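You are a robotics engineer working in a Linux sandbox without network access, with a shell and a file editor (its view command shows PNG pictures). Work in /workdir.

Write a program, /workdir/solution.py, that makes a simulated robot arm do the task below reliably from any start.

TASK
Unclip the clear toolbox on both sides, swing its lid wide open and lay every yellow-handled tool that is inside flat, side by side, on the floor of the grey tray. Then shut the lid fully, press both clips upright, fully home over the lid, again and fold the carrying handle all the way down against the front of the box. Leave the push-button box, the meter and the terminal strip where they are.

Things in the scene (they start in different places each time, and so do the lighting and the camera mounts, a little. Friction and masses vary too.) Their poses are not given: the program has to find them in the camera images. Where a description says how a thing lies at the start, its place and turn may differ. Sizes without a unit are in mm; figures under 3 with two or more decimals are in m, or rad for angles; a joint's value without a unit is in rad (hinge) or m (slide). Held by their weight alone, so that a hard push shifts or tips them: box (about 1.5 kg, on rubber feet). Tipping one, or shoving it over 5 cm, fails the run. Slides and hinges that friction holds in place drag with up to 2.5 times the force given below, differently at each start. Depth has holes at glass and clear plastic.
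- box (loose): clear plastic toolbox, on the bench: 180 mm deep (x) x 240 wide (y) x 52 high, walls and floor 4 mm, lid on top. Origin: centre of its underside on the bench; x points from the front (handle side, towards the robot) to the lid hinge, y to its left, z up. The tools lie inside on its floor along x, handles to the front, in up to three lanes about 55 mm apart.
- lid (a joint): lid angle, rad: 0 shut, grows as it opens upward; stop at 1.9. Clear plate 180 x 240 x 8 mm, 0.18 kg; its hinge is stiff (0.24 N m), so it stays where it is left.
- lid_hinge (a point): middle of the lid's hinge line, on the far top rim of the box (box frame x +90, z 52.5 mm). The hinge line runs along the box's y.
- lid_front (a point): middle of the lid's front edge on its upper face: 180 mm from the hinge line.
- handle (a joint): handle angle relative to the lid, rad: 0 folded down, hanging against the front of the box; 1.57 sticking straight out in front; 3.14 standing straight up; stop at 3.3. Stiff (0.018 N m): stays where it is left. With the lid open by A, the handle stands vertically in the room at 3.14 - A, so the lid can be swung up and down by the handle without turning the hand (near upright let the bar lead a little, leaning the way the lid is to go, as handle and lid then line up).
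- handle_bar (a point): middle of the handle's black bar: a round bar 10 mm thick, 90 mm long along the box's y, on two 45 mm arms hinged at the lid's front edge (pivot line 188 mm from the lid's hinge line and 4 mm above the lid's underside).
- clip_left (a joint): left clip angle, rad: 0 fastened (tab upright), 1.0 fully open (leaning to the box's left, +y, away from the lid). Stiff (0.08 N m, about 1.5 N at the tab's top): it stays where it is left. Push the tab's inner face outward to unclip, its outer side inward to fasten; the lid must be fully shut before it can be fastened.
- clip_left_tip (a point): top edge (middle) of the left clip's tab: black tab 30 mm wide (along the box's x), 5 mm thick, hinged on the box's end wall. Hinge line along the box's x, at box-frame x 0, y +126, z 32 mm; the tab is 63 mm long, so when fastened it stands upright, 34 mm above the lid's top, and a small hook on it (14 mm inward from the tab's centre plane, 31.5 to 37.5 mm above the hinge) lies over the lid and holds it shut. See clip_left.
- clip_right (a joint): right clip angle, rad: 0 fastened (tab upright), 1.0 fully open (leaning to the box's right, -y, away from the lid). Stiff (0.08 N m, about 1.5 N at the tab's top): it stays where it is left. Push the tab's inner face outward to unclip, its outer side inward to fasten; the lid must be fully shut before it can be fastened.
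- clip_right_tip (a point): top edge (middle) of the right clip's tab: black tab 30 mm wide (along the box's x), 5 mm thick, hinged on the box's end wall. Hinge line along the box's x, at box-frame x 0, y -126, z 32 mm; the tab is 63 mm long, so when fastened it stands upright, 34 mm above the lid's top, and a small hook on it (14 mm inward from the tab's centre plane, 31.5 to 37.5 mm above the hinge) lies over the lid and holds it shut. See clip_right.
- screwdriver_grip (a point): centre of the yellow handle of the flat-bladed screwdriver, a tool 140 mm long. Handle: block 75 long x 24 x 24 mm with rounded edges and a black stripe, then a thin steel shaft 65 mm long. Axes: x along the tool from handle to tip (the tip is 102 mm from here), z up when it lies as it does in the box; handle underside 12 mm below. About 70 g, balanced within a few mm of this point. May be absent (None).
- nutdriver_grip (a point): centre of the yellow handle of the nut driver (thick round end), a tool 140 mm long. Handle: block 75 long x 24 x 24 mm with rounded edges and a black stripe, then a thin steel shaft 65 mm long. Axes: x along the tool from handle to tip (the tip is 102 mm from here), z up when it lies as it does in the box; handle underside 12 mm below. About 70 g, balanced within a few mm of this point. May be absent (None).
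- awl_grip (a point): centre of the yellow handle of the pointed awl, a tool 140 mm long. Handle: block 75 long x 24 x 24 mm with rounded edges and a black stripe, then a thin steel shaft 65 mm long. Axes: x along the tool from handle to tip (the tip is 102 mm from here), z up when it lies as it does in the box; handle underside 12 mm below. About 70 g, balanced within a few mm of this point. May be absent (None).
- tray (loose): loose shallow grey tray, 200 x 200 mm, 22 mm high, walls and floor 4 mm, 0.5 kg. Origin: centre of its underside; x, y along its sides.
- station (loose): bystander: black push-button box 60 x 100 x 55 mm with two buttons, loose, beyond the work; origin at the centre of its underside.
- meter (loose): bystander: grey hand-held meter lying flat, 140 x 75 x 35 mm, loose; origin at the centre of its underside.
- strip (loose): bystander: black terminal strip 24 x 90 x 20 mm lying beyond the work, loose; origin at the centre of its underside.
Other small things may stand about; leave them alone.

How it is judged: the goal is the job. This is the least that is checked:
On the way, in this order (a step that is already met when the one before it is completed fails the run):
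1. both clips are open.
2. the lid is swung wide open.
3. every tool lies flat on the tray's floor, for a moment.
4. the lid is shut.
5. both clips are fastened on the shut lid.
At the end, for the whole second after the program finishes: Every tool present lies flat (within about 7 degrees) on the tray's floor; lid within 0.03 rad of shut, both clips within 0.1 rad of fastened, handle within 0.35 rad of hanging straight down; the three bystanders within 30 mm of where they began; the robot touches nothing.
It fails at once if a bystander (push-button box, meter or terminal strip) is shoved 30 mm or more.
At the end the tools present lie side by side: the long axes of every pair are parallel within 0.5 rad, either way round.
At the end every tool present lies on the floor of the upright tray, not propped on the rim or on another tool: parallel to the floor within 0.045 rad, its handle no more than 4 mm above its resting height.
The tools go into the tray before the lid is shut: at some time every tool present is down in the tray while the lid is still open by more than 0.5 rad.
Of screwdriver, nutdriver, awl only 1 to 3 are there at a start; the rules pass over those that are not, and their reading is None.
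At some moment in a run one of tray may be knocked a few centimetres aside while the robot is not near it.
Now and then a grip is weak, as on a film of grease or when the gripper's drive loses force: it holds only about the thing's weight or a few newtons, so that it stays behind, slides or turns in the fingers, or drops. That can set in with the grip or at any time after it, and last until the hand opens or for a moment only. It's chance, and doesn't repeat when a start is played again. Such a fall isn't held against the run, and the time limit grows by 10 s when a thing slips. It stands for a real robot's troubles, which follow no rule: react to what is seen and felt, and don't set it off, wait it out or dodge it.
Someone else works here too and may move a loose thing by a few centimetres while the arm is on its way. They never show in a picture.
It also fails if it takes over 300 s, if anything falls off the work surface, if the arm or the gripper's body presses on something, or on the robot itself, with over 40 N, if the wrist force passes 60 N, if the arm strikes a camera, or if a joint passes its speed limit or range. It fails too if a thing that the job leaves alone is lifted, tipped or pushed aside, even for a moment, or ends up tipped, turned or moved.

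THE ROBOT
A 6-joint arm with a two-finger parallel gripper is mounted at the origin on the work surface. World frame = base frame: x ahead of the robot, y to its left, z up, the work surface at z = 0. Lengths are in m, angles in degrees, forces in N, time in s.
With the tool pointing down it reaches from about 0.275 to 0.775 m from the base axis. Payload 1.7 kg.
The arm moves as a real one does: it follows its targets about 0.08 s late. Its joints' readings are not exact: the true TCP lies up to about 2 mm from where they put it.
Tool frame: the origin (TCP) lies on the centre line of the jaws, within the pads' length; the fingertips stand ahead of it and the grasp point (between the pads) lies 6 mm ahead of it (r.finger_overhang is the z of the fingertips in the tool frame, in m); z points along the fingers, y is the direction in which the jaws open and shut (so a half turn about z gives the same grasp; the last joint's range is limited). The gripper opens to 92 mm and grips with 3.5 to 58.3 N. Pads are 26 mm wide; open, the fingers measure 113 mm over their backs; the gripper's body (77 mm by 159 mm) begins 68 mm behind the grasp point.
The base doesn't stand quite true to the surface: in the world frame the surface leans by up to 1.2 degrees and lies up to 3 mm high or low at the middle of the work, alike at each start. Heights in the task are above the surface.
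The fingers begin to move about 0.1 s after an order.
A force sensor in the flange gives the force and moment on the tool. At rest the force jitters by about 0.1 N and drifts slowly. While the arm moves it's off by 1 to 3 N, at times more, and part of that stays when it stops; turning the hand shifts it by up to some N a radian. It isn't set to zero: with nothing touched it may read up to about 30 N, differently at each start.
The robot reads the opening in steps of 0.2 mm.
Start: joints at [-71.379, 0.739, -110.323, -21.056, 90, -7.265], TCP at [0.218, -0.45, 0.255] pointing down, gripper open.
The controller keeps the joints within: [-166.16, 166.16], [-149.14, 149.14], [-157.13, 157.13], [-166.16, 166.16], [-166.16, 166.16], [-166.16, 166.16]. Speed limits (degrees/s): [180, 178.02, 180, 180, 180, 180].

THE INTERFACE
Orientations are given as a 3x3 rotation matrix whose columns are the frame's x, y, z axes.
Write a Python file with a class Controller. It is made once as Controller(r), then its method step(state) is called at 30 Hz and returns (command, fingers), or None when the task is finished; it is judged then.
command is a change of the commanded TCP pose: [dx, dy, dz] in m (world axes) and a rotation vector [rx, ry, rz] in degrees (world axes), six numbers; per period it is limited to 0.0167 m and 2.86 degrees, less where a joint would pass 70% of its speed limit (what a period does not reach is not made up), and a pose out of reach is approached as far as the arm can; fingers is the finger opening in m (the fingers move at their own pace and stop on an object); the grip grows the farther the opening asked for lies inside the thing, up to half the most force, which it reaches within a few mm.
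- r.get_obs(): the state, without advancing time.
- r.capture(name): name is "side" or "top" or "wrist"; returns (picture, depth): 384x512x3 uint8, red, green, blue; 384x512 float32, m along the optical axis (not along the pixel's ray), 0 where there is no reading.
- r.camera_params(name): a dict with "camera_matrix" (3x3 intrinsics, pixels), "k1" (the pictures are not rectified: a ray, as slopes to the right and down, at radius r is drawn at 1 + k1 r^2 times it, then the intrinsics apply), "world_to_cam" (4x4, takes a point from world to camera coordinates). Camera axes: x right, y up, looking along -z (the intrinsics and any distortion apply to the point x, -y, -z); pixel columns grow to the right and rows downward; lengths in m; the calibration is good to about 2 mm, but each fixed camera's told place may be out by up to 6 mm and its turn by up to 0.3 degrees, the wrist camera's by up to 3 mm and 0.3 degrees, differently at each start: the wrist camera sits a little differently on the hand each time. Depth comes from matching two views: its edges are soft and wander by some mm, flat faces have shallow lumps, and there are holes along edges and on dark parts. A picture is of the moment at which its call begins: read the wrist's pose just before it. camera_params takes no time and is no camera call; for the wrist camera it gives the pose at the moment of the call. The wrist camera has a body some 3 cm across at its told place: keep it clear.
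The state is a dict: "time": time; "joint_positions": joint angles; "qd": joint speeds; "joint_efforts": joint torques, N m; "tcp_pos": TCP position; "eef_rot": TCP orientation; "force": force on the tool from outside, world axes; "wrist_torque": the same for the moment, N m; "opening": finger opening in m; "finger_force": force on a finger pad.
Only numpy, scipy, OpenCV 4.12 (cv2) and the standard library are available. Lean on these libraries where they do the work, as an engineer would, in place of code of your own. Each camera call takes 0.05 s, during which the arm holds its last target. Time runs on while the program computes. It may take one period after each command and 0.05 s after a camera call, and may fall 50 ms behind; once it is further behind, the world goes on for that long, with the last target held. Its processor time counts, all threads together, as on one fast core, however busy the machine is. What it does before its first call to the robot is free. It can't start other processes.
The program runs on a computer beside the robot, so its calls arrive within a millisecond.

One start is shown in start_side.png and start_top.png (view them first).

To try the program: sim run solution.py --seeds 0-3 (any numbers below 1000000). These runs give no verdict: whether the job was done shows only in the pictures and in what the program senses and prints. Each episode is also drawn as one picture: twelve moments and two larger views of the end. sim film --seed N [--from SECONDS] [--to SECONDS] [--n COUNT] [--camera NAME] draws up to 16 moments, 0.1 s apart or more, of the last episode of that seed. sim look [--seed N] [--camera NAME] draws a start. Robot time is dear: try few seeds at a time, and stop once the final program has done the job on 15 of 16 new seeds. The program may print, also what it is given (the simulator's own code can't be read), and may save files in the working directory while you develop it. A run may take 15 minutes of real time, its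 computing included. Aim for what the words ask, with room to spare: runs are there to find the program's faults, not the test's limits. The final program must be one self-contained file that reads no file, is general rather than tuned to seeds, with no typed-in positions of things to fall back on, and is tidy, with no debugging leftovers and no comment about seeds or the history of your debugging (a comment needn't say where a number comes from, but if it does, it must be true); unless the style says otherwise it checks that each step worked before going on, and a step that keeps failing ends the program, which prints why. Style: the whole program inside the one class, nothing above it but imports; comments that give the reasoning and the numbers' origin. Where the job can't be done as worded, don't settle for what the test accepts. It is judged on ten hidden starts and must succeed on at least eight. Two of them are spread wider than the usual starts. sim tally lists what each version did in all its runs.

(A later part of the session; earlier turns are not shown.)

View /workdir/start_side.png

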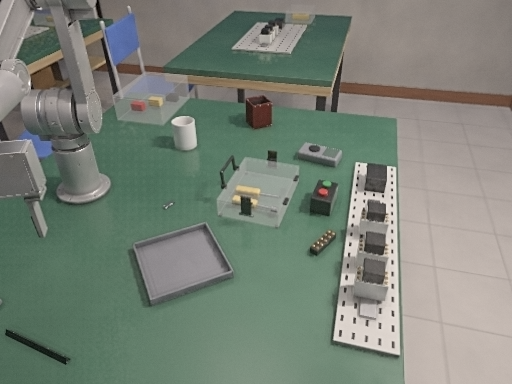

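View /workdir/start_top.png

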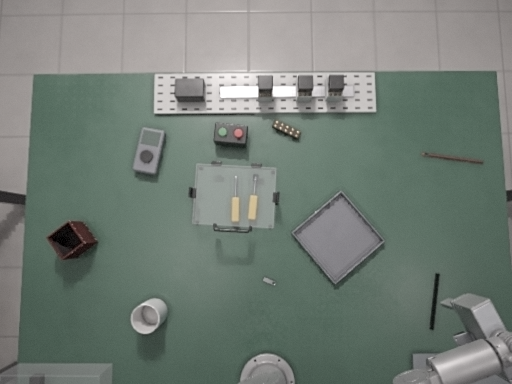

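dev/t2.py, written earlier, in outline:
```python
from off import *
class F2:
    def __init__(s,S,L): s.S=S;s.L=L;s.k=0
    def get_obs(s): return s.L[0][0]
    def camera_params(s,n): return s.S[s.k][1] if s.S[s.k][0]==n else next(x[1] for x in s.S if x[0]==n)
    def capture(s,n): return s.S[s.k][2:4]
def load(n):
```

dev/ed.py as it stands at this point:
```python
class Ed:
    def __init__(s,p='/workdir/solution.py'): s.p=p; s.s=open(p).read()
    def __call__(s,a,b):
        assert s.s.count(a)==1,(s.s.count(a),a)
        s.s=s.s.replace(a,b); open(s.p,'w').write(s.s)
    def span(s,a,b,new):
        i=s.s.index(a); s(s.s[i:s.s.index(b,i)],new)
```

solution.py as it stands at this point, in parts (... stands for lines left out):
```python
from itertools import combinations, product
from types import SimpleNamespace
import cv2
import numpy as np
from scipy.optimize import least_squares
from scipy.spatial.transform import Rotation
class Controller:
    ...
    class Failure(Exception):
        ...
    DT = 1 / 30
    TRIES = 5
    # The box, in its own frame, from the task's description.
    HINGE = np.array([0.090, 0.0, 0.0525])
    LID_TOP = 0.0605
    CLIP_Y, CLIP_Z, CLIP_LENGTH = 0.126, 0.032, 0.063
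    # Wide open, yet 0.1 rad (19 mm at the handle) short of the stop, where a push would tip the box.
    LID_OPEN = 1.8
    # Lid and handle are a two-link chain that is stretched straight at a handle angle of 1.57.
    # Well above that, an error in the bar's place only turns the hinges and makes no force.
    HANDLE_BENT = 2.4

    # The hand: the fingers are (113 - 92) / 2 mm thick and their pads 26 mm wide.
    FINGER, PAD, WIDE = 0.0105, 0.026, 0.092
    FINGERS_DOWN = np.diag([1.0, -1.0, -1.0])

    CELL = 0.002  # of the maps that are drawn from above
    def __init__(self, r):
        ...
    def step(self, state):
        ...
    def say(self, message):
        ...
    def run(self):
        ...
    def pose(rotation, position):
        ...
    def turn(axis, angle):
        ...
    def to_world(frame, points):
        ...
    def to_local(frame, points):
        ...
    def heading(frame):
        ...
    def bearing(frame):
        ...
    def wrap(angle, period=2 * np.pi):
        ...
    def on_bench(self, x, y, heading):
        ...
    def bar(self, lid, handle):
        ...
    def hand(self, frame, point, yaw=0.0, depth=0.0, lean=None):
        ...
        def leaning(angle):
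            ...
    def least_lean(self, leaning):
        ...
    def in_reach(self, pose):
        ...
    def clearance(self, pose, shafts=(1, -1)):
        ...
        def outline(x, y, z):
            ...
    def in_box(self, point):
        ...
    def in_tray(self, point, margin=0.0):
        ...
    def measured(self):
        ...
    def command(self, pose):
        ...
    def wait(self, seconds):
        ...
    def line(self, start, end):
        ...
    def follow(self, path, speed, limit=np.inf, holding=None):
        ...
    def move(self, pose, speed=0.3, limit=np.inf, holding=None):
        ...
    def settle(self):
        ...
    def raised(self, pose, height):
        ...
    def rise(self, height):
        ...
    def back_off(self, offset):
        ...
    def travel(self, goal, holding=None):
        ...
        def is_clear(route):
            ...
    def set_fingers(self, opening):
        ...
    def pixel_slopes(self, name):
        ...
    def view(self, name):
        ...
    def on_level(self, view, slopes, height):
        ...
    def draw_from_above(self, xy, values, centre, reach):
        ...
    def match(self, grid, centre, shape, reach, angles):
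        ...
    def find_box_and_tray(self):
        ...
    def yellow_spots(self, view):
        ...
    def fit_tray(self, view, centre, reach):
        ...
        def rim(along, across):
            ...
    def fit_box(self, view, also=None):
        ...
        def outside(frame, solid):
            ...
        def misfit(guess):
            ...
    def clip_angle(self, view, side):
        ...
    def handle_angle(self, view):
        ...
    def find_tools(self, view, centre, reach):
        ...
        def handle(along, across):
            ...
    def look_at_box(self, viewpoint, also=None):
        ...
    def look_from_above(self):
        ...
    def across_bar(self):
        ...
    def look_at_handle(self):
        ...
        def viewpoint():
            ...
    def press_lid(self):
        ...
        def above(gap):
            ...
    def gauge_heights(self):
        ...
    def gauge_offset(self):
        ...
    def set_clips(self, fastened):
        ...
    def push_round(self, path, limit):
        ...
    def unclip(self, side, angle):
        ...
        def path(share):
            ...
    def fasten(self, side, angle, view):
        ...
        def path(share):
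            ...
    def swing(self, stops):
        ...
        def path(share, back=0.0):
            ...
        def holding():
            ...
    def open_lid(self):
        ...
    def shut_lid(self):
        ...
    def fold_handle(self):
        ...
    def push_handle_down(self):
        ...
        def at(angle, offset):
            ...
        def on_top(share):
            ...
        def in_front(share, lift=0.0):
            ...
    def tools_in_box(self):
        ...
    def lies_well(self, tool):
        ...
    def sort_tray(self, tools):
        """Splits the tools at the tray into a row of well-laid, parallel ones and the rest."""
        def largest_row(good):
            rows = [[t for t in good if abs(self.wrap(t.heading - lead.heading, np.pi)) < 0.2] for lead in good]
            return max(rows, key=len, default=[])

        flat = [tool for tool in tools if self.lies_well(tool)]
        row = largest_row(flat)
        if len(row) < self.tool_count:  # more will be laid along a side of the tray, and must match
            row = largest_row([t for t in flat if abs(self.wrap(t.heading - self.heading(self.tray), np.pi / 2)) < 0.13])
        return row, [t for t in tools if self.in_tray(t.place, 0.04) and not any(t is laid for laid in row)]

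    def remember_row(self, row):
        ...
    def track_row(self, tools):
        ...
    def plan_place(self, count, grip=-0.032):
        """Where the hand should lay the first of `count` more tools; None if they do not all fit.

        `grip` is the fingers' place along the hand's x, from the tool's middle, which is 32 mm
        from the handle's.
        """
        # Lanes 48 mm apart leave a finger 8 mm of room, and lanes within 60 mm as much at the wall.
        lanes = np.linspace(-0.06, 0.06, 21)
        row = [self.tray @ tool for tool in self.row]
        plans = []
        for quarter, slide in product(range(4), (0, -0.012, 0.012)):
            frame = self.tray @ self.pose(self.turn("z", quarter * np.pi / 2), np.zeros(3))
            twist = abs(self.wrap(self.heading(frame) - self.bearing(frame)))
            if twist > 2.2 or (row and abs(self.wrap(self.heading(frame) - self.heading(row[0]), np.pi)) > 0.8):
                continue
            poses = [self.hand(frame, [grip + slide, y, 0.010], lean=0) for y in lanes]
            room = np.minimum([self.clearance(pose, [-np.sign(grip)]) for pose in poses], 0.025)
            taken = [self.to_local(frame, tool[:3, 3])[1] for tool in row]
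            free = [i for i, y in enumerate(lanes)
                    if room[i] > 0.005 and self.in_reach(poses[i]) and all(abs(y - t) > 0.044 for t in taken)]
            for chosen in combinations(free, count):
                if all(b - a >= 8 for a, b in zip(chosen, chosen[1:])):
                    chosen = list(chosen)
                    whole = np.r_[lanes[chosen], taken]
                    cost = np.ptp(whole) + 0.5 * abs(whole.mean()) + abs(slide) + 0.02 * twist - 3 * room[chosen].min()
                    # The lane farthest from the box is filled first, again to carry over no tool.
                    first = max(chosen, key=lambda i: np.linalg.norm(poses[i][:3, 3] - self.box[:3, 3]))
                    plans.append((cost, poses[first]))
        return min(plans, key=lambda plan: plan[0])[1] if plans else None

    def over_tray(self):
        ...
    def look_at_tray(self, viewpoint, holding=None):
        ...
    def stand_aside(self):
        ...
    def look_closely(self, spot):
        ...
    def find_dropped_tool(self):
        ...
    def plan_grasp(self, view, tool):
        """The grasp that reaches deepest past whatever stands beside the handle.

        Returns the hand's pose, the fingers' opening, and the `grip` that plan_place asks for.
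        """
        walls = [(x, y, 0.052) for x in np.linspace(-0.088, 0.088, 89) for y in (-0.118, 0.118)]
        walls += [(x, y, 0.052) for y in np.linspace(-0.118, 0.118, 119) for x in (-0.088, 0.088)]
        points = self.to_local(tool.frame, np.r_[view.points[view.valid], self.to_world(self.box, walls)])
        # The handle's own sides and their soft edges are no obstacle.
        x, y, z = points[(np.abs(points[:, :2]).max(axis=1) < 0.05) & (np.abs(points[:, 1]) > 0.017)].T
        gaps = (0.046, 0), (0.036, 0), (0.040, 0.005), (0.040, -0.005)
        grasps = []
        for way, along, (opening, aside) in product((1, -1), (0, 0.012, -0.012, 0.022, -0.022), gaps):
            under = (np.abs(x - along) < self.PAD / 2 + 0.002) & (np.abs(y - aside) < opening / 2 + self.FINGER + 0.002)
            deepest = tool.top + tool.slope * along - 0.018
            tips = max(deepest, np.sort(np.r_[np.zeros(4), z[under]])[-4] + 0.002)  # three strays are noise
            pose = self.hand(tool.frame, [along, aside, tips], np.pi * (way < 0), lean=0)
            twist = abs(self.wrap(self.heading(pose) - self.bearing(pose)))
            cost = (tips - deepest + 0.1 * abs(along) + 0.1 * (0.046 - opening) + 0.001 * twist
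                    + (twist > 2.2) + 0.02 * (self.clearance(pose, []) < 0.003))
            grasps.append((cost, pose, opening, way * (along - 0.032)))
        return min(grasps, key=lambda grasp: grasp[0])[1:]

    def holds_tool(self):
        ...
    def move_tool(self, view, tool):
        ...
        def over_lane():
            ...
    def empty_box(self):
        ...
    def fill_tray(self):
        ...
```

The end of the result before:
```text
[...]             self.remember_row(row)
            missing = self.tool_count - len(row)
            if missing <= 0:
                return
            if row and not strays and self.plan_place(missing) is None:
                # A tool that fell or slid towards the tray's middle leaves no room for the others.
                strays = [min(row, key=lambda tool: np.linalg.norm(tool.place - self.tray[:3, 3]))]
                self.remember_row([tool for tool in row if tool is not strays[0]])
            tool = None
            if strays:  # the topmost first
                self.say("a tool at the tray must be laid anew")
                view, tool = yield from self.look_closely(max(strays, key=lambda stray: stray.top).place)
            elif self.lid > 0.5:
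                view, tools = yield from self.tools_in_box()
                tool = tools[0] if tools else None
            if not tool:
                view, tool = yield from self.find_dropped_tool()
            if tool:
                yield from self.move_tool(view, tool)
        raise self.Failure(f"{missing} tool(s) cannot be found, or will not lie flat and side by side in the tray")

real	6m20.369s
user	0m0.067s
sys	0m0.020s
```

```bash
cd /workdir; cat > dev/t5.py <<'E'
from t2 import *
c,at,S,L=load(15);c.lid=1.8;c.bench=np.zeros(3);rng=np.random.default_rng(1)
sq=np.array([(x,y,0) for x in np.linspace(-.1,.1,21) for y in np.linspace(-.1,.1,21)])
n=bad=over=0
while n<150:
    sd=rng.choice([-1,1]);bx,by=rng.uniform(.46,.64),sd*rng.uniform(.08,.3)
    c.box=c.on_bench(bx,by,np.arctan2(by,bx)+rng.uniform(-.7,.7))
    c.tray=c.on_bench(rng.uniform(.4,.72),-sd*rng.uniform(-.05,.3),rng.uniform(0,1.57))
    P=c.to_local(c.box,c.to_world(c.tray,sq));gap=np.linalg.norm(np.maximum(abs(P[:,:2])-[.1,.125],0),axis=1).min()
    if not 0<gap<.04: continue
    n+=1;c.row=[]
    for k in (3,2,1):
        p=c.plan_place(k)
        if p is None: bad+=1;print(k,round(gap,3),c.to_local(c.box,c.tray[:3,3]),np.degrees(c.wrap(c.heading(c.tray)-c.heading(c.box),np.pi/2)).round(),np.hypot(*c.tray[:2,3]).round(2));break
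        c.row.append(np.linalg.solve(c.tray,c.on_bench(*p[:2,3],c.heading(p))))
    cl=c.clearance(c.over_tray())
    if cl<.015: print('hover',cl)
print(n,bad)
E
OMP_NUM_THREADS=1 python3 dev/t5.py; awk 'length>120{print FILENAME": "FNR" "length}' solution.py; sed -n 205,560p solution.py
```

```text
3 0.002 [ 0.0284 -0.2492  0.    ] -15.0 0.65
3 0.0 [ 0.0258 -0.2461  0.    ] -14.0 0.66
150 2
solution.py: 775 121

    def follow(self, path, speed, limit=np.inf, holding=None):
        """Follows path(0..1) and returns whether it got to the end.

        It stops early when holding() says that the grip is lost, or when the force changes by `limit`
        (one value, or several spread along the path). Only the change counts, as the sensor has no zero.
        """
        samples = [path(s) for s in np.linspace(0, 1, 9)]
        length = sum(np.linalg.norm(b[:3, 3] - a[:3, 3]) for a, b in zip(samples, samples[1:]))
        angle = Rotation.from_matrix(samples[-1][:3, :3] @ samples[0][:3, :3].T).magnitude()
        # The robot clips a turn of over 1.5 rad/s.
        cruise = int(max(length / speed, angle / 1.3) / self.DT) + 1
        pace = np.convolve(np.ones(cruise), np.hanning(5 + int(40 * speed)))  # eases in and out
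        shares = np.r_[np.cumsum(pace) / pace.sum(), 1, 1, 1]  # the arm trails by up to 3 periods
        limits = np.interp(shares, np.linspace(0, 1, np.size(limit)), np.atleast_1d(limit))
        zero = np.mean(self.forces, axis=0)
        for share, most in zip(shares, limits):
            yield self.command(path(share))
            if np.linalg.norm(np.mean(self.forces[-2:], axis=0) - zero) > most:
                yield self.command(self.measured())  # takes back the lead, which would add to the force
                return False
            if holding and not holding():
                return False
        return True

    def move(self, pose, speed=0.3, limit=np.inf, holding=None):
        return (yield from self.follow(self.line(self.target, pose), speed, limit, holding))

    def settle(self):
        """Comes to rest, and makes up for whatever the robot left out of the commands."""
        yield from self.wait(0.2)
        goal, actual = self.target, self.measured()
        if np.abs(goal - actual)[:3, 3].max() > 0.002 or np.abs(goal - actual).max() > 0.01:
            self.target = actual
            yield from self.move(goal, 0.1)
            yield from self.wait(0.2)

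    def raised(self, pose, height):
        """`pose` moved straight up or down to `height` above the surface."""
        pose = pose.copy()
        pose[2, 3] = height + self.bench @ [pose[0, 3], pose[1, 3], 1]
        return pose

    def rise(self, height):
        yield from self.move(self.raised(self.target, height), 0.15)

    def back_off(self, offset):
        """Moves by `offset` in the hand's own axes."""
        yield from self.move(self.target @ self.pose(np.eye(3), offset), 0.1)

    def travel(self, goal, holding=None):
        """Goes to `goal` by the first route that clears the lid: straight, in a step, round it or over it."""
        start = self.target
        ends = self.to_local(self.box, [start[:3, 3], goal[:3, 3]])
        outer = ends[np.argmax(np.abs(ends[:, 1]))]
        # Beside the box's front half, where the hand can turn without reaching the lid.
        corner = [-0.045, np.sign(outer[1]) * max(abs(outer[1]), 0.240), ends[:, 2].max()]
        step = self.raised((start, goal)[np.argmin(ends[:, 2])], ends[:, 2].max())
        routes = [[goal], [step, goal], [self.hand(self.box, corner), goal]]
        room = min(0.025, self.clearance(start) - 0.002, self.clearance(goal) - 0.002)

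        def is_clear(route):
            legs = [self.line(a, b) for a, b in zip([start] + route, route)]
            return all(self.clearance(leg(s)) > room for leg in legs for s in np.linspace(0, 1, 16))

        over = [self.raised(start, 0.31), self.raised(goal, 0.31), goal]
        for pose in next(filter(is_clear, routes), over):
            if not (yield from self.move(pose, holding=holding)):
                return False
        yield from self.settle()
        return holding is None or holding()

    def set_fingers(self, opening):
        """Moves the fingers and waits until they stand."""
        self.fingers = opening
        yield from self.wait(0.2)
        for _ in range(60):
            before = self.state["opening"]
            yield from self.wait(0.1)
            if abs(self.state["opening"] - before) < 0.0003:
                return

    # ------------------------------------------------------------------ seeing

    def pixel_slopes(self, name):
        """For each pixel, its ray in the camera's frame, at unit depth."""
        params = self.r.camera_params(name)
        pixels = np.mgrid[:384, :512][::-1].reshape(2, -1).T.astype(np.float32)
        xy = cv2.undistortPoints(pixels, params["camera_matrix"], np.array([params["k1"], 0, 0, 0]))
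        xy = xy.reshape(384, 512, 2)
        return np.dstack([xy[..., 0], -xy[..., 1], -np.ones((384, 512))])

    def view(self, name):
        """Takes a picture, and fits the surface to it so that heights are as this picture has them."""
        params = self.r.camera_params(name)
        colour, depth = self.r.capture(name)
        camera = np.linalg.inv(params["world_to_cam"])
        own = np.zeros(depth.shape, bool)
        if name == "wrist":
            camera[:3, 3] += self.state["eef_rot"] @ self.camera_shift
            depth = depth * self.depth_scale
            # The fingertips are at a depth of 0.175; the margin takes in the soft edges.
            own = cv2.dilate(np.uint8((depth > 0) & (depth < 0.18)), np.ones((15, 15))) > 0
        points = self.to_world(camera, self.slopes[name] * depth[..., None])
        valid = (depth > 0) & ~own

        ground = points[::4, ::4][valid[::4, ::4]]
        ground = ground[np.hypot(ground[:, 0], ground[:, 1]) < 0.9]
        if self.tray is not None:  # its floor is only 4 mm up and would pass for the surface
            ground = ground[np.abs(self.to_local(self.tray, ground)[:, :2]).max(axis=1) > 0.11]
        basis = np.c_[ground[:, :2], np.ones(len(ground))]
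        for band in (0.02, 0.008, 0.004, 0.003, 0.002):
            near = np.abs(ground[:, 2] - basis @ self.bench) < band
            if near.sum() > 300:
                self.bench = np.linalg.lstsq(basis[near], ground[near, 2], rcond=None)[0]
        height = points[..., 2] - points[..., :2] @ self.bench[:2] - self.bench[2]

        # Clear plastic gives no depth. Opening removes the thin holes along other things' edges,
        # and closing bridges the slit between the box and its open lid.
        holes = cv2.morphologyEx(np.uint8(depth == 0), cv2.MORPH_OPEN, np.ones((5, 5)))
        holes = cv2.morphologyEx(holes, cv2.MORPH_CLOSE, np.ones((7, 7)))
        outlines = cv2.findContours(holes, cv2.RETR_EXTERNAL, cv2.CHAIN_APPROX_NONE)[0]
        red, green, blue = colour.astype(np.float32).transpose(2, 0, 1)
        # On the handles, green exceeds blue by about 0.14 of the sum, and red is 1.0 to 1.2 times green.
        yellow = (green - blue > 0.065 * (red + green + blue) + 4) & (red > 0.9 * green)
        return SimpleNamespace(camera=camera, focal=params["camera_matrix"][0, 0], slopes=self.slopes[name],
                               points=points, height=height, valid=valid, own=own, yellow=yellow,
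                               outlines=[o[:, 0] for o in outlines])

    def on_level(self, view, slopes, height):
        """Where rays of the view meet the level `height` above the surface."""
        origin, rays = view.camera[:3, 3], slopes @ view.camera[:3, :3].T
        normal = np.r_[-self.bench[:2], 1]
        return origin + rays * ((height + self.bench[2] - origin @ normal) / (rays @ normal))[:, None]

    def draw_from_above(self, xy, values, centre, reach):
        """A map, `reach` to each side of `centre`, of the largest value in each cell."""
        size = 2 * int(reach / self.CELL) + 1
        cells = np.rint((xy - centre) / self.CELL).astype(int) + size // 2
        inside = ((cells >= 0) & (cells < size)).all(axis=1)
        grid = np.zeros((size, size), np.float32)
        np.maximum.at(grid, tuple(cells[inside].T), values[inside].astype(np.float32))
        return grid

    def match(self, grid, centre, shape, reach, angles):
        """The best (score, x, y, heading) of the pattern shape(along, across) in a map."""
        steps = int(reach / self.CELL)
        x, y = np.mgrid[-steps:steps + 1, -steps:steps + 1] * self.CELL
        best = (-np.inf, 0, 0, 0)
        for angle in angles:
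            cos, sin = np.cos(angle), np.sin(angle)
            pattern = np.float32(shape(np.abs(x * cos + y * sin), np.abs(y * cos - x * sin)))
            scores = cv2.filter2D(grid, -1, pattern / pattern[pattern > 0].sum(), borderType=cv2.BORDER_CONSTANT)
            cell = np.unravel_index(scores.argmax(), scores.shape)
            best = max(best, (scores[cell], *(centre + (np.array(cell) - len(grid) // 2) * self.CELL), angle))
        return best

    def find_box_and_tray(self):
        """First, rough places from the top camera."""
        view = self.view("top")
        found = []
        for outline in view.outlines:
            rim = self.on_level(view, view.slopes[outline[:, 1], outline[:, 0]], self.LID_TOP)
            (x, y), sides, degrees = cv2.minAreaRect(np.float32(rim[:, :2]))
            misfit = np.abs(np.sort(sides) - [0.18, 0.24]).max()
            if misfit < 0.04 and x > 0.25 and np.hypot(x, y) < 0.85:
                found.append((misfit, x, y, np.radians(degrees + 90 * (sides[0] > sides[1]))))
        if not found:
            raise self.Failure("the top camera shows no toolbox")
        _, x, y, heading = min(found)
        self.box = self.on_bench(x, y, self.wrap(heading, np.pi))  # its front faces the robot
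        if not self.fit_tray(view, np.array([0.55, 0.0]), 0.55):
            raise self.Failure("the top camera shows no tray")
        self.other_yellow = [spot for spot in self.yellow_spots(view) if not self.in_box(spot)]

    def yellow_spots(self, view):
        """Where the top camera shows yellow patches as large as a handle (200 pixels) or a part of one."""
        count, labels, stats, _ = cv2.connectedComponentsWithStats(np.uint8(view.yellow))
        return [self.on_level(view, view.slopes[labels == label], 0.02).mean(axis=0)
                for label in range(1, count) if 50 < stats[label, cv2.CC_STAT_AREA] < 600]

    def fit_tray(self, view, centre, reach):
        """Finds the tray by its rim, a thin square ridge, and returns whether it is there."""
        seen = view.valid & ~view.yellow
        height = np.where(seen, np.clip(view.height, 0, 0.022), 0).astype(np.float32)
        height = cv2.medianBlur(height, 3)
        grid = self.draw_from_above(view.points[seen, :2], height[seen], centre, reach)
        grid = cv2.morphologyEx(grid, cv2.MORPH_CLOSE, np.ones((3, 3)))
        ridges = cv2.morphologyEx(grid, cv2.MORPH_TOPHAT, np.ones((11, 11)))  # drops anything 22 mm wide
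        # The top camera blurs the rim down to some 6 mm; a taller ridge must not count for more.
        ridges = np.minimum(ridges / 0.005, 1)

        def rim(along, across):
            off = (np.maximum(along, across) - 0.098) / 0.006
            return (1 - off ** 2) * np.exp(-off ** 2 / 2)  # a ridge counts only with low ground on both sides

        heading = self.match(ridges, centre, rim, 0.16, np.radians(np.arange(0, 90, 5)))[3]
        score, x, y, heading = self.match(ridges, centre, rim, 0.16, heading + np.radians(np.arange(-2, 3)))
        if score < 0.33:
            return False
        if self.tray is not None:  # of its four equal turns, keep the one that self.row refers to
            heading = self.heading(self.tray) + self.wrap(heading - self.heading(self.tray), np.pi / 2)
        self.tray = self.on_bench(x, y, heading)
        return True

    def fit_box(self, view, also=None):
        """Fits the box's place to the outline of the hole in the depth picture.

        `also` names one more unknown: the "lid" angle, or the depth's "scale".
        """
        if not view.outlines:
            raise self.Failure("the wrist camera shows no toolbox")
        u, v = max(view.outlines, key=cv2.contourArea)[::2].T
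        free = ~view.own[v, u] & (u > 2) & (u < 509) & (v > 2) & (v < 381)
        edge = view.slopes[v[free], u[free], :2]
        corners = np.array([(x, y, z) for x in (0, -0.18) for y in (-0.12, 0.12) for z in (0, 1)])
        body = self.HINGE + corners * [1, 1, -self.HINGE[2]]

        def outside(frame, solid):
            seen = self.to_local(view.camera, self.to_world(frame, solid))
            seen = seen[:, :2] / np.maximum(-seen[:, 2:], 0.01)
            hull = seen[cv2.convexHull(np.float32(seen), returnPoints=False)[:, 0]]
            sides = np.roll(hull, -1, axis=0) - hull
            normals = sides[:, ::-1] * [1, -1] / np.linalg.norm(sides, axis=1, keepdims=True)
            return (edge @ normals.T - (hull * normals).sum(axis=1)).max(axis=1)

        drop = self.to_local(self.box, view.camera[:3, 3])[2]

        def misfit(guess):
            frame = self.on_bench(*guess[:3])
            frame[2, 3] -= drop * guess[3] if also == "scale" else 0
            lid = corners * [1, 1, 0.008] @ self.turn("y", guess[3] if also == "lid" else self.lid).T
            # In pixels; the outline runs through the hole's last pixels, half a pixel inside it.
            return view.focal * np.minimum(outside(frame, body), outside(frame, self.HINGE + lid)) + 0.5

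        guess = np.r_[self.box[:2, 3], self.heading(self.box), self.lid if also == "lid" else 0.0]
        bounds = [-np.inf] * 3 + [-0.03], [np.inf] * 3 + [1.95]
        # Clips and hinges cut into the outline, so the tolerance for outliers narrows in steps.
        for scale in (20, 5, 1):
            fit = least_squares(misfit, guess, bounds=bounds, loss="cauchy", f_scale=scale,
                                x_scale=[1, 1, 8, 8], max_nfev=25)
            guess = fit.x
        if np.mean(np.abs(fit.fun) < 3) < 0.4:
            raise self.Failure("the toolbox's outline does not fit its shape")
        self.box = self.on_bench(*guess[:3])
        if also == "scale":
            self.depth_scale *= 1 + guess[3]
        elif also == "lid":
            self.lid = max(guess[3], 0.0)

    def clip_angle(self, view, side):
        """The angle of the left (+1) or right (-1) clip, from the tab's part above the hook."""
        x, y, z = self.to_local(self.box, view.points[view.valid]).T
        out, up = side * y - self.CLIP_Y, z - self.CLIP_Z
        radius, angle = np.hypot(out, up), np.arctan2(out, up)
        tab = (np.abs(x) < 0.012) & (radius > 0.046) & (radius < 0.064) & (angle > -0.25) & (angle < 1.2)
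        if tab.sum() < 10:
            raise self.Failure("a clip cannot be seen")
        return np.median(angle[tab]) + 0.0025 / 0.055  # what shows is the inner face of the 5 mm tab

    def handle_angle(self, view):
        """The handle's angle at which most points between its arms lie on the bar."""
        points = self.to_local(self.box, view.points[view.valid & (view.height > 0.006)])
        points = points[np.abs(points[:, 1]) < 0.035] * [1, 0, 1]
        eye = self.to_local(self.box, view.camera[:3, 3]) * [1, 0, 1]
        angles = np.arange(-0.2, 3.4, 0.02)
        votes = []
        for angle in angles:
            bar = self.bar(self.lid, angle)
            face = bar + 0.004 * (eye - bar) / np.linalg.norm(eye - bar)
            votes.append(np.exp(-((points - face) ** 2).sum(axis=1) / 0.005 ** 2).sum())
        if max(votes) < 10:
            raise self.Failure("the handle cannot be seen")
        return angles[np.argmax(votes)]

    def find_tools(self, view, centre, reach):
        """The yellow handles near `centre`, each with a frame whose x points to the tool's tip."""
        seen = view.valid & (view.height > 0.003) & (view.height < 0.12)
        xy, height = view.points[seen, :2], view.height[seen]
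        near = np.abs(xy - centre).max(axis=1) < reach + 0.1
        xy, height, yellow = xy[near], height[near], view.yellow[seen][near]
        left = yellow.copy()

        def handle(along, across):
            # The negative border makes handles that touch each other come apart.
            inner, outer = ((along < 0.0375 + m) & (across < 0.012 + m) for m in (0, 0.004))
            return 1.3 * inner - 0.3 * outer

        tools = []
        for _ in range(4):
            grid = self.draw_from_above(xy[left], np.ones(left.sum()), centre, reach)
            grid = cv2.morphologyEx(grid, cv2.MORPH_CLOSE, np.ones((3, 3)))
            score, *middle, heading = self.match(grid, centre, handle, 0.046, np.radians(np.arange(0, 180, 6)))
            if score < 0.45:
                break
            for _ in range(2):  # refines the match by the moments of the handle's upper face
                along, across = ((xy - middle) @ self.turn("z", heading)[:2, :2]).T
                own = left & (np.abs(along) < 0.044) & (np.abs(across) < 0.016)
                top = own & (np.abs(across) < 0.008) & (np.abs(along) < 0.032)
                slope, level = np.polyfit(along[top], height[top], 1)
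                upper = own & (height > level + slope * along - 0.008)
                middle = xy[upper].mean(axis=0)
                axis = np.linalg.eigh(np.cov(xy[upper].T))[1][:, 1]
                heading += self.wrap(np.arctan2(axis[1], axis[0]) - heading, np.pi)
            left &= ~own
            # The shaft's top lies some 10 mm below the handle's, and goes on from one of its ends.
            shaft = ~yellow & (np.abs(across) < 0.007) & (np.abs(height - level - slope * along + 0.010) < 0.007)
            ahead, behind = (np.count_nonzero(np.histogram(way * along[shaft], 16, (0.045, 0.093))[0])
                             for way in (1, -1))
            if behind > ahead:
                heading, slope = heading + np.pi, -slope
            frame = self.on_bench(*middle, heading)
            tools.append(SimpleNamespace(frame=frame, place=frame[:3, 3], heading=heading, top=level, slope=slope))
        return tools

    def look_at_box(self, viewpoint, also=None):
        """Takes a picture from viewpoint(), a pose that follows the box, and refits the box."""
        self.fingers = self.WIDE  # out of the picture's middle
        for _ in range(self.TRIES):
            before = self.box
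            yield from self.travel(viewpoint())
            yield from self.set_fingers(self.WIDE)
            view = self.view("wrist")
            self.fit_box(view, also)
            if np.linalg.norm(self.box[:3, 3] - before[:3, 3]) < 0.02:
                return view
        raise self.Failure("the toolbox is somewhere else at every look")

    def look_from_above(self):
        """Puts the camera, which sits 72 mm ahead of the fingers, over the box's middle."""
        return (yield from self.look_at_box(lambda: self.hand(self.box, [-0.065, 0, 0.18])))

    def across_bar(self):
        """The hand's yaw on the box that has the jaws across the bar and joint 6 nearer its middle."""
        return np.pi / 2 if self.heading(self.box) < self.bearing(self.box) else -np.pi / 2

    def look_at_handle(self):
        """Looks from the lid's underside, so that the lid hides the bar at no angle of the handle."""
        def viewpoint():
            yaw = self.across_bar()
            x = np.interp(self.lid, [0, self.LID_OPEN], [-0.130, 0.050])
            z = np.interp(self.lid, [0, 1.0], [0.200, 0.320])
            return self.hand(self.box, [x, -0.02 * np.sign(yaw), z], yaw)

        view = yield from self.look_at_box(viewpoint, also="lid")
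        self.handle = self.handle_angle(view)

    # ------------------------------------------------------------------ clips

    def press_lid(self):
        """Presses the lid's front down with shut fingers; returns how far above shut it stopped."""
        def above(gap):
            return self.hand(self.box, [-0.050, 0, self.LID_TOP + gap])

        self.fingers = 0.0
        yield from self.move(above(0.09))
```

```bash
cd /workdir/dev; python3 - <<'E'
from ed import Ed
e=Ed()
e.span('        guess = np.r_[self.box[:2, 3]','        if np.mean(np.abs(fit.fun)','''        def solve(start):
            guess = np.r_[self.box[:2, 3], self.heading(self.box), start]
            bounds = [-np.inf] * 3 + [-0.03], [np.inf] * 3 + [1.95]
            # Clips and hinges cut into the outline, so the tolerance for outliers narrows in steps.
            for scale in (20, 5, 1):
                result = least_squares(misfit, guess, bounds=bounds, loss="cauchy", f_scale=scale,
                                       x_scale=[1, 1, 8, 8], max_nfev=25)
                guess = result.x
            return result

        # After a slip the lid need not be where the hand meant to put it.
        starts = (self.lid, 0.2, 0.9, 1.6) if also == "lid" else (0.0,)
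        fit = min(map(solve, starts), key=lambda result: result.cost)
''')
e('''        self.box = self.on_bench(*guess[:3])
        if also == "scale":
            self.depth_scale *= 1 + guess[3]
        elif also == "lid":
            self.lid = max(guess[3], 0.0)
''','''        self.box = self.on_bench(*fit.x[:3])
        if also == "scale":
            self.depth_scale *= 1 + fit.x[3]
        elif also == "lid":
            self.lid = max(fit.x[3], 0.0)
''')
e('''            row = largest_row([t for t in flat if abs(self.wrap(t.heading - self.heading(self.tray), np.pi / 2)) < 0.13])
''','''            side = self.heading(self.tray)
            row = largest_row([t for t in flat if abs(self.wrap(t.heading - side, np.pi / 2)) < 0.13])
''')
e('''            under = (np.abs(x - along) < self.PAD / 2 + 0.002) & (np.abs(y - aside) < opening / 2 + self.FINGER + 0.002)
''','''            under = np.maximum(np.abs(x - along) - self.PAD / 2, np.abs(y - aside) - opening / 2 - self.FINGER) < 0.002
''')
e('# three strays are noise','# up to 3 points pass for noise')
e('''        walls = [(x, y, 0.052) for x''','''        # The box's walls give no depth, so their rim is added from its known shape.
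        walls = [(x, y, 0.052) for x''')
e('''                if all(b - a >= 8 for a, b in zip(chosen, chosen[1:])):
''','''                if all(lanes[b] - lanes[a] > 0.047 for a, b in zip(chosen, chosen[1:])):
''')
e('''                    cost = np.ptp(whole)''','''                    # Best is a tight row in the tray's middle, with the hand well clear of the box.
                    cost = np.ptp(whole)''')
e('''            if twist > 2.2 or (row''','''            # Joint 6 turns by about the twist, and its range ends at 2.9 rad.
            if twist > 2.2 or (row''')
e('''        if score < 0.33:
''','''        if score < 0.33:  # the whole rim scores about 0.65, so this asks for half of it
''')
e('''            if score < 0.45:
''','''            if score < 0.45:  # a whole handle scores over 0.9
''')
e('Well above that, an error in the bar\'s place only turns the hinges and makes no force.','Well above that, an error in the bar\'s place only turns the hinges and makes little force.')
E
cd ..; cat > dev/t6.py <<'E'
from t2 import *
for n,ks in ((5,(6,7,8,22,23,28)),(6,(7,21,27)),(7,(7,23))):
    c,at,S,L=load(n)
    for k in ks:
        p=list(S[k][4]);p[2]=np.array([0,0,-p[2]]);S[k][4]=p
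        v=at(k);c.lid=1.8-c.lid;t=time.process_time();c.fit_box(v,'lid');print(n,k,c.box[:2,3],round(c.lid,3),round(c.handle_angle(v),2),round(time.process_time()-t,2))
E
OMP_NUM_THREADS=1 python3 dev/t6.py; awk 'length>120{print FNR}' solution.py; md5sum solution.py
```

```bash
cd /workdir; time sim run solution.py --seeds 2000-2007
```

```text
5 6 [ 0.5645 -0.2749] 0.015 2.84 0.61
5 7 [ 0.5632 -0.2757] 0.989 2.6 0.38
5 8 [ 0.5632 -0.2758] 1.803 2.4 0.46
5 22 [ 0.5638 -0.2753] 0.956 2.48 0.33
5 23 [ 0.5645 -0.275 ] 0.079 1.96 0.44
5 28 [ 0.5646 -0.275 ] 0.012 -0.0 0.47
6 7 [ 0.4707 -0.2194] 1.017 2.4 0.52
6 21 [ 0.4715 -0.2203] 0.961 2.44 0.31
6 27 [ 0.4717 -0.2196] 0.0 -0.0 0.51
7 7 [ 0.4703 -0.2801] 1.014 2.46 0.56
7 23 [ 0.4703 -0.2801] 0.963 2.48 0.46
51b6853d2b9a6daf11e7b5965fd74b25  solution.py
```

```text
seed 2000: ran (175.47 s, 8.74 s of it while the program computed)
  peaks (forces smoothed over 0.04 s; joint_speed as a share of its limit): {'wrist_N': 13.53, 'joint_speed': 0.44}; upsets: ['tray was moved 18 mm at 13.3 s', 'tray knocked at 24.6 s']
  printed:
     27.1 s  clips at 1.00 and 1.00 rad
     43.6 s  lid open to 1.80 rad
    131.0 s  lid shut
    152.5 s  clips at 0.02 and 0.01 rad
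    170.6 s  handle down at 0.00 rad
    173.2 s  done, with 3 tool(s) flat and side by side in the tray
seed 2001: ran (151.68 s, 5.82 s of it while the program computed)
  peaks (forces smoothed over 0.04 s; joint_speed as a share of its limit): {'wrist_N': 15.39, 'joint_speed': 0.45}
  printed:
     27.3 s  clips at 1.00 and 1.00 rad
     43.7 s  lid open to 1.81 rad
    107.0 s  lid shut
    128.5 s  clips at 0.01 and 0.02 rad
    146.6 s  handle down at 0.00 rad
    149.3 s  done, with 2 tool(s) flat and side by side in the tray
seed 2002: ran (165.17 s, 7.18 s of it while the program computed)
  peaks (forces smoothed over 0.04 s; joint_speed as a share of its limit): {'wrist_N': 12.16, 'joint_speed': 0.6}
  printed:
     26.7 s  clips at 1.00 and 1.00 rad
     42.9 s  lid open to 1.82 rad
    121.1 s  lid shut
    142.6 s  clips at 0.01 and 0.01 rad
    160.5 s  handle down at 0.02 rad
    162.7 s  done, with 3 tool(s) flat and side by side in the tray
seed 2003: ran (151.02 s, 4.95 s of it while the program computed)
  peaks (forces smoothed over 0.04 s; joint_speed as a share of its limit): {'wrist_N': 13.14, 'joint_speed': 0.44}
  printed:
     26.7 s  clips at 1.00 and 1.00 rad
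     43.6 s  lid open to 1.80 rad
    107.0 s  lid shut
    128.5 s  clips at 0.02 and 0.01 rad
    146.4 s  handle down at 0.00 rad
    149.2 s  done, with 2 tool(s) flat and side by side in the tray
seed 2004: ran (132.79 s, 5.54 s of it while the program computed)
  peaks (forces smoothed over 0.04 s; joint_speed as a share of its limit): {'wrist_N': 13.52, 'joint_speed': 0.43}; upsets: ['tray was moved 35 mm at 12.4 s', 'tray knocked at 65.8 s']
  printed:
     27.0 s  clips at 1.00 and 1.00 rad
     43.5 s  lid open to 1.81 rad
     86.8 s  lid shut
    108.3 s  clips at 0.02 and 0.02 rad
    126.3 s  handle down at 0.00 rad
    130.9 s  done, with 1 tool(s) flat and side by side in the tray
seed 2005: ran (148.31 s, 6.83 s of it while the program computed)
  peaks (forces smoothed over 0.04 s; joint_speed as a share of its limit): {'wrist_N': 13.64, 'joint_speed': 0.42}; upsets: ['tray was moved 27 mm at 22.1 s', 'tray knocked at 46.0 s']
  printed:
     27.9 s  clips at 0.99 and 1.00 rad
     44.2 s  lid open to 1.81 rad
    104.6 s  lid shut
    126.1 s  clips at 0.02 and 0.02 rad
    144.0 s  handle down at 0.00 rad
    146.4 s  done, with 2 tool(s) flat and side by side in the tray
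seed 2006: ran (133.67 s, 5.17 s of it while the program computed)
  peaks (forces smoothed over 0.04 s; joint_speed as a share of its limit): {'wrist_N': 20.34, 'joint_speed': 0.45}; upsets: ['tray was moved 24 mm at 22.7 s', 'tray knocked at 24.1 s']
  printed:
     28.1 s  clips at 1.00 and 1.00 rad
     44.7 s  lid open to 1.81 rad
     89.8 s  lid shut
    111.3 s  clips at 0.01 and 0.01 rad
    129.2 s  handle down at 0.02 rad
    131.8 s  done, with 1 tool(s) flat and side by side in the tray
seed 2007: ran (166.62 s, 9.25 s of it while the program computed)
  peaks (forces smoothed over 0.04 s; joint_speed as a share of its limit): {'wrist_N': 14.92, 'joint_speed': 0.42}; upsets: ['tray was moved 34 mm at 10.1 s', 'tray knocked at 41.8 s']
  printed:
     27.0 s  clips at 1.00 and 1.00 rad
     43.5 s  lid open to 1.81 rad
    122.5 s  lid shut
    144.0 s  clips at 0.01 and 0.02 rad
    162.0 s  handle down at 0.00 rad
    164.6 s  done, with 3 tool(s) flat and side by side in the tray
seed 2000 drawn, picture: /workdir/pics/film_33_2000.png
seed 2001 drawn, picture: /workdir/pics/film_33_2001.png
seed 2002 drawn, picture: /workdir/pics/film_33_2002.png
seed 2003 drawn, picture: /workdir/pics/film_33_2003.png
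seed 2004 drawn, picture: /workdir/pics/film_33_2004.png
seed 2005 drawn, picture: /workdir/pics/film_33_2005.png
seed 2006 drawn, picture: /workdir/pics/film_33_2006.png
seed 2007 drawn, picture: /workdir/pics/film_33_2007.png
8 run

real	11m39.726s
user	0m0.040s
sys	0m0.008s
```

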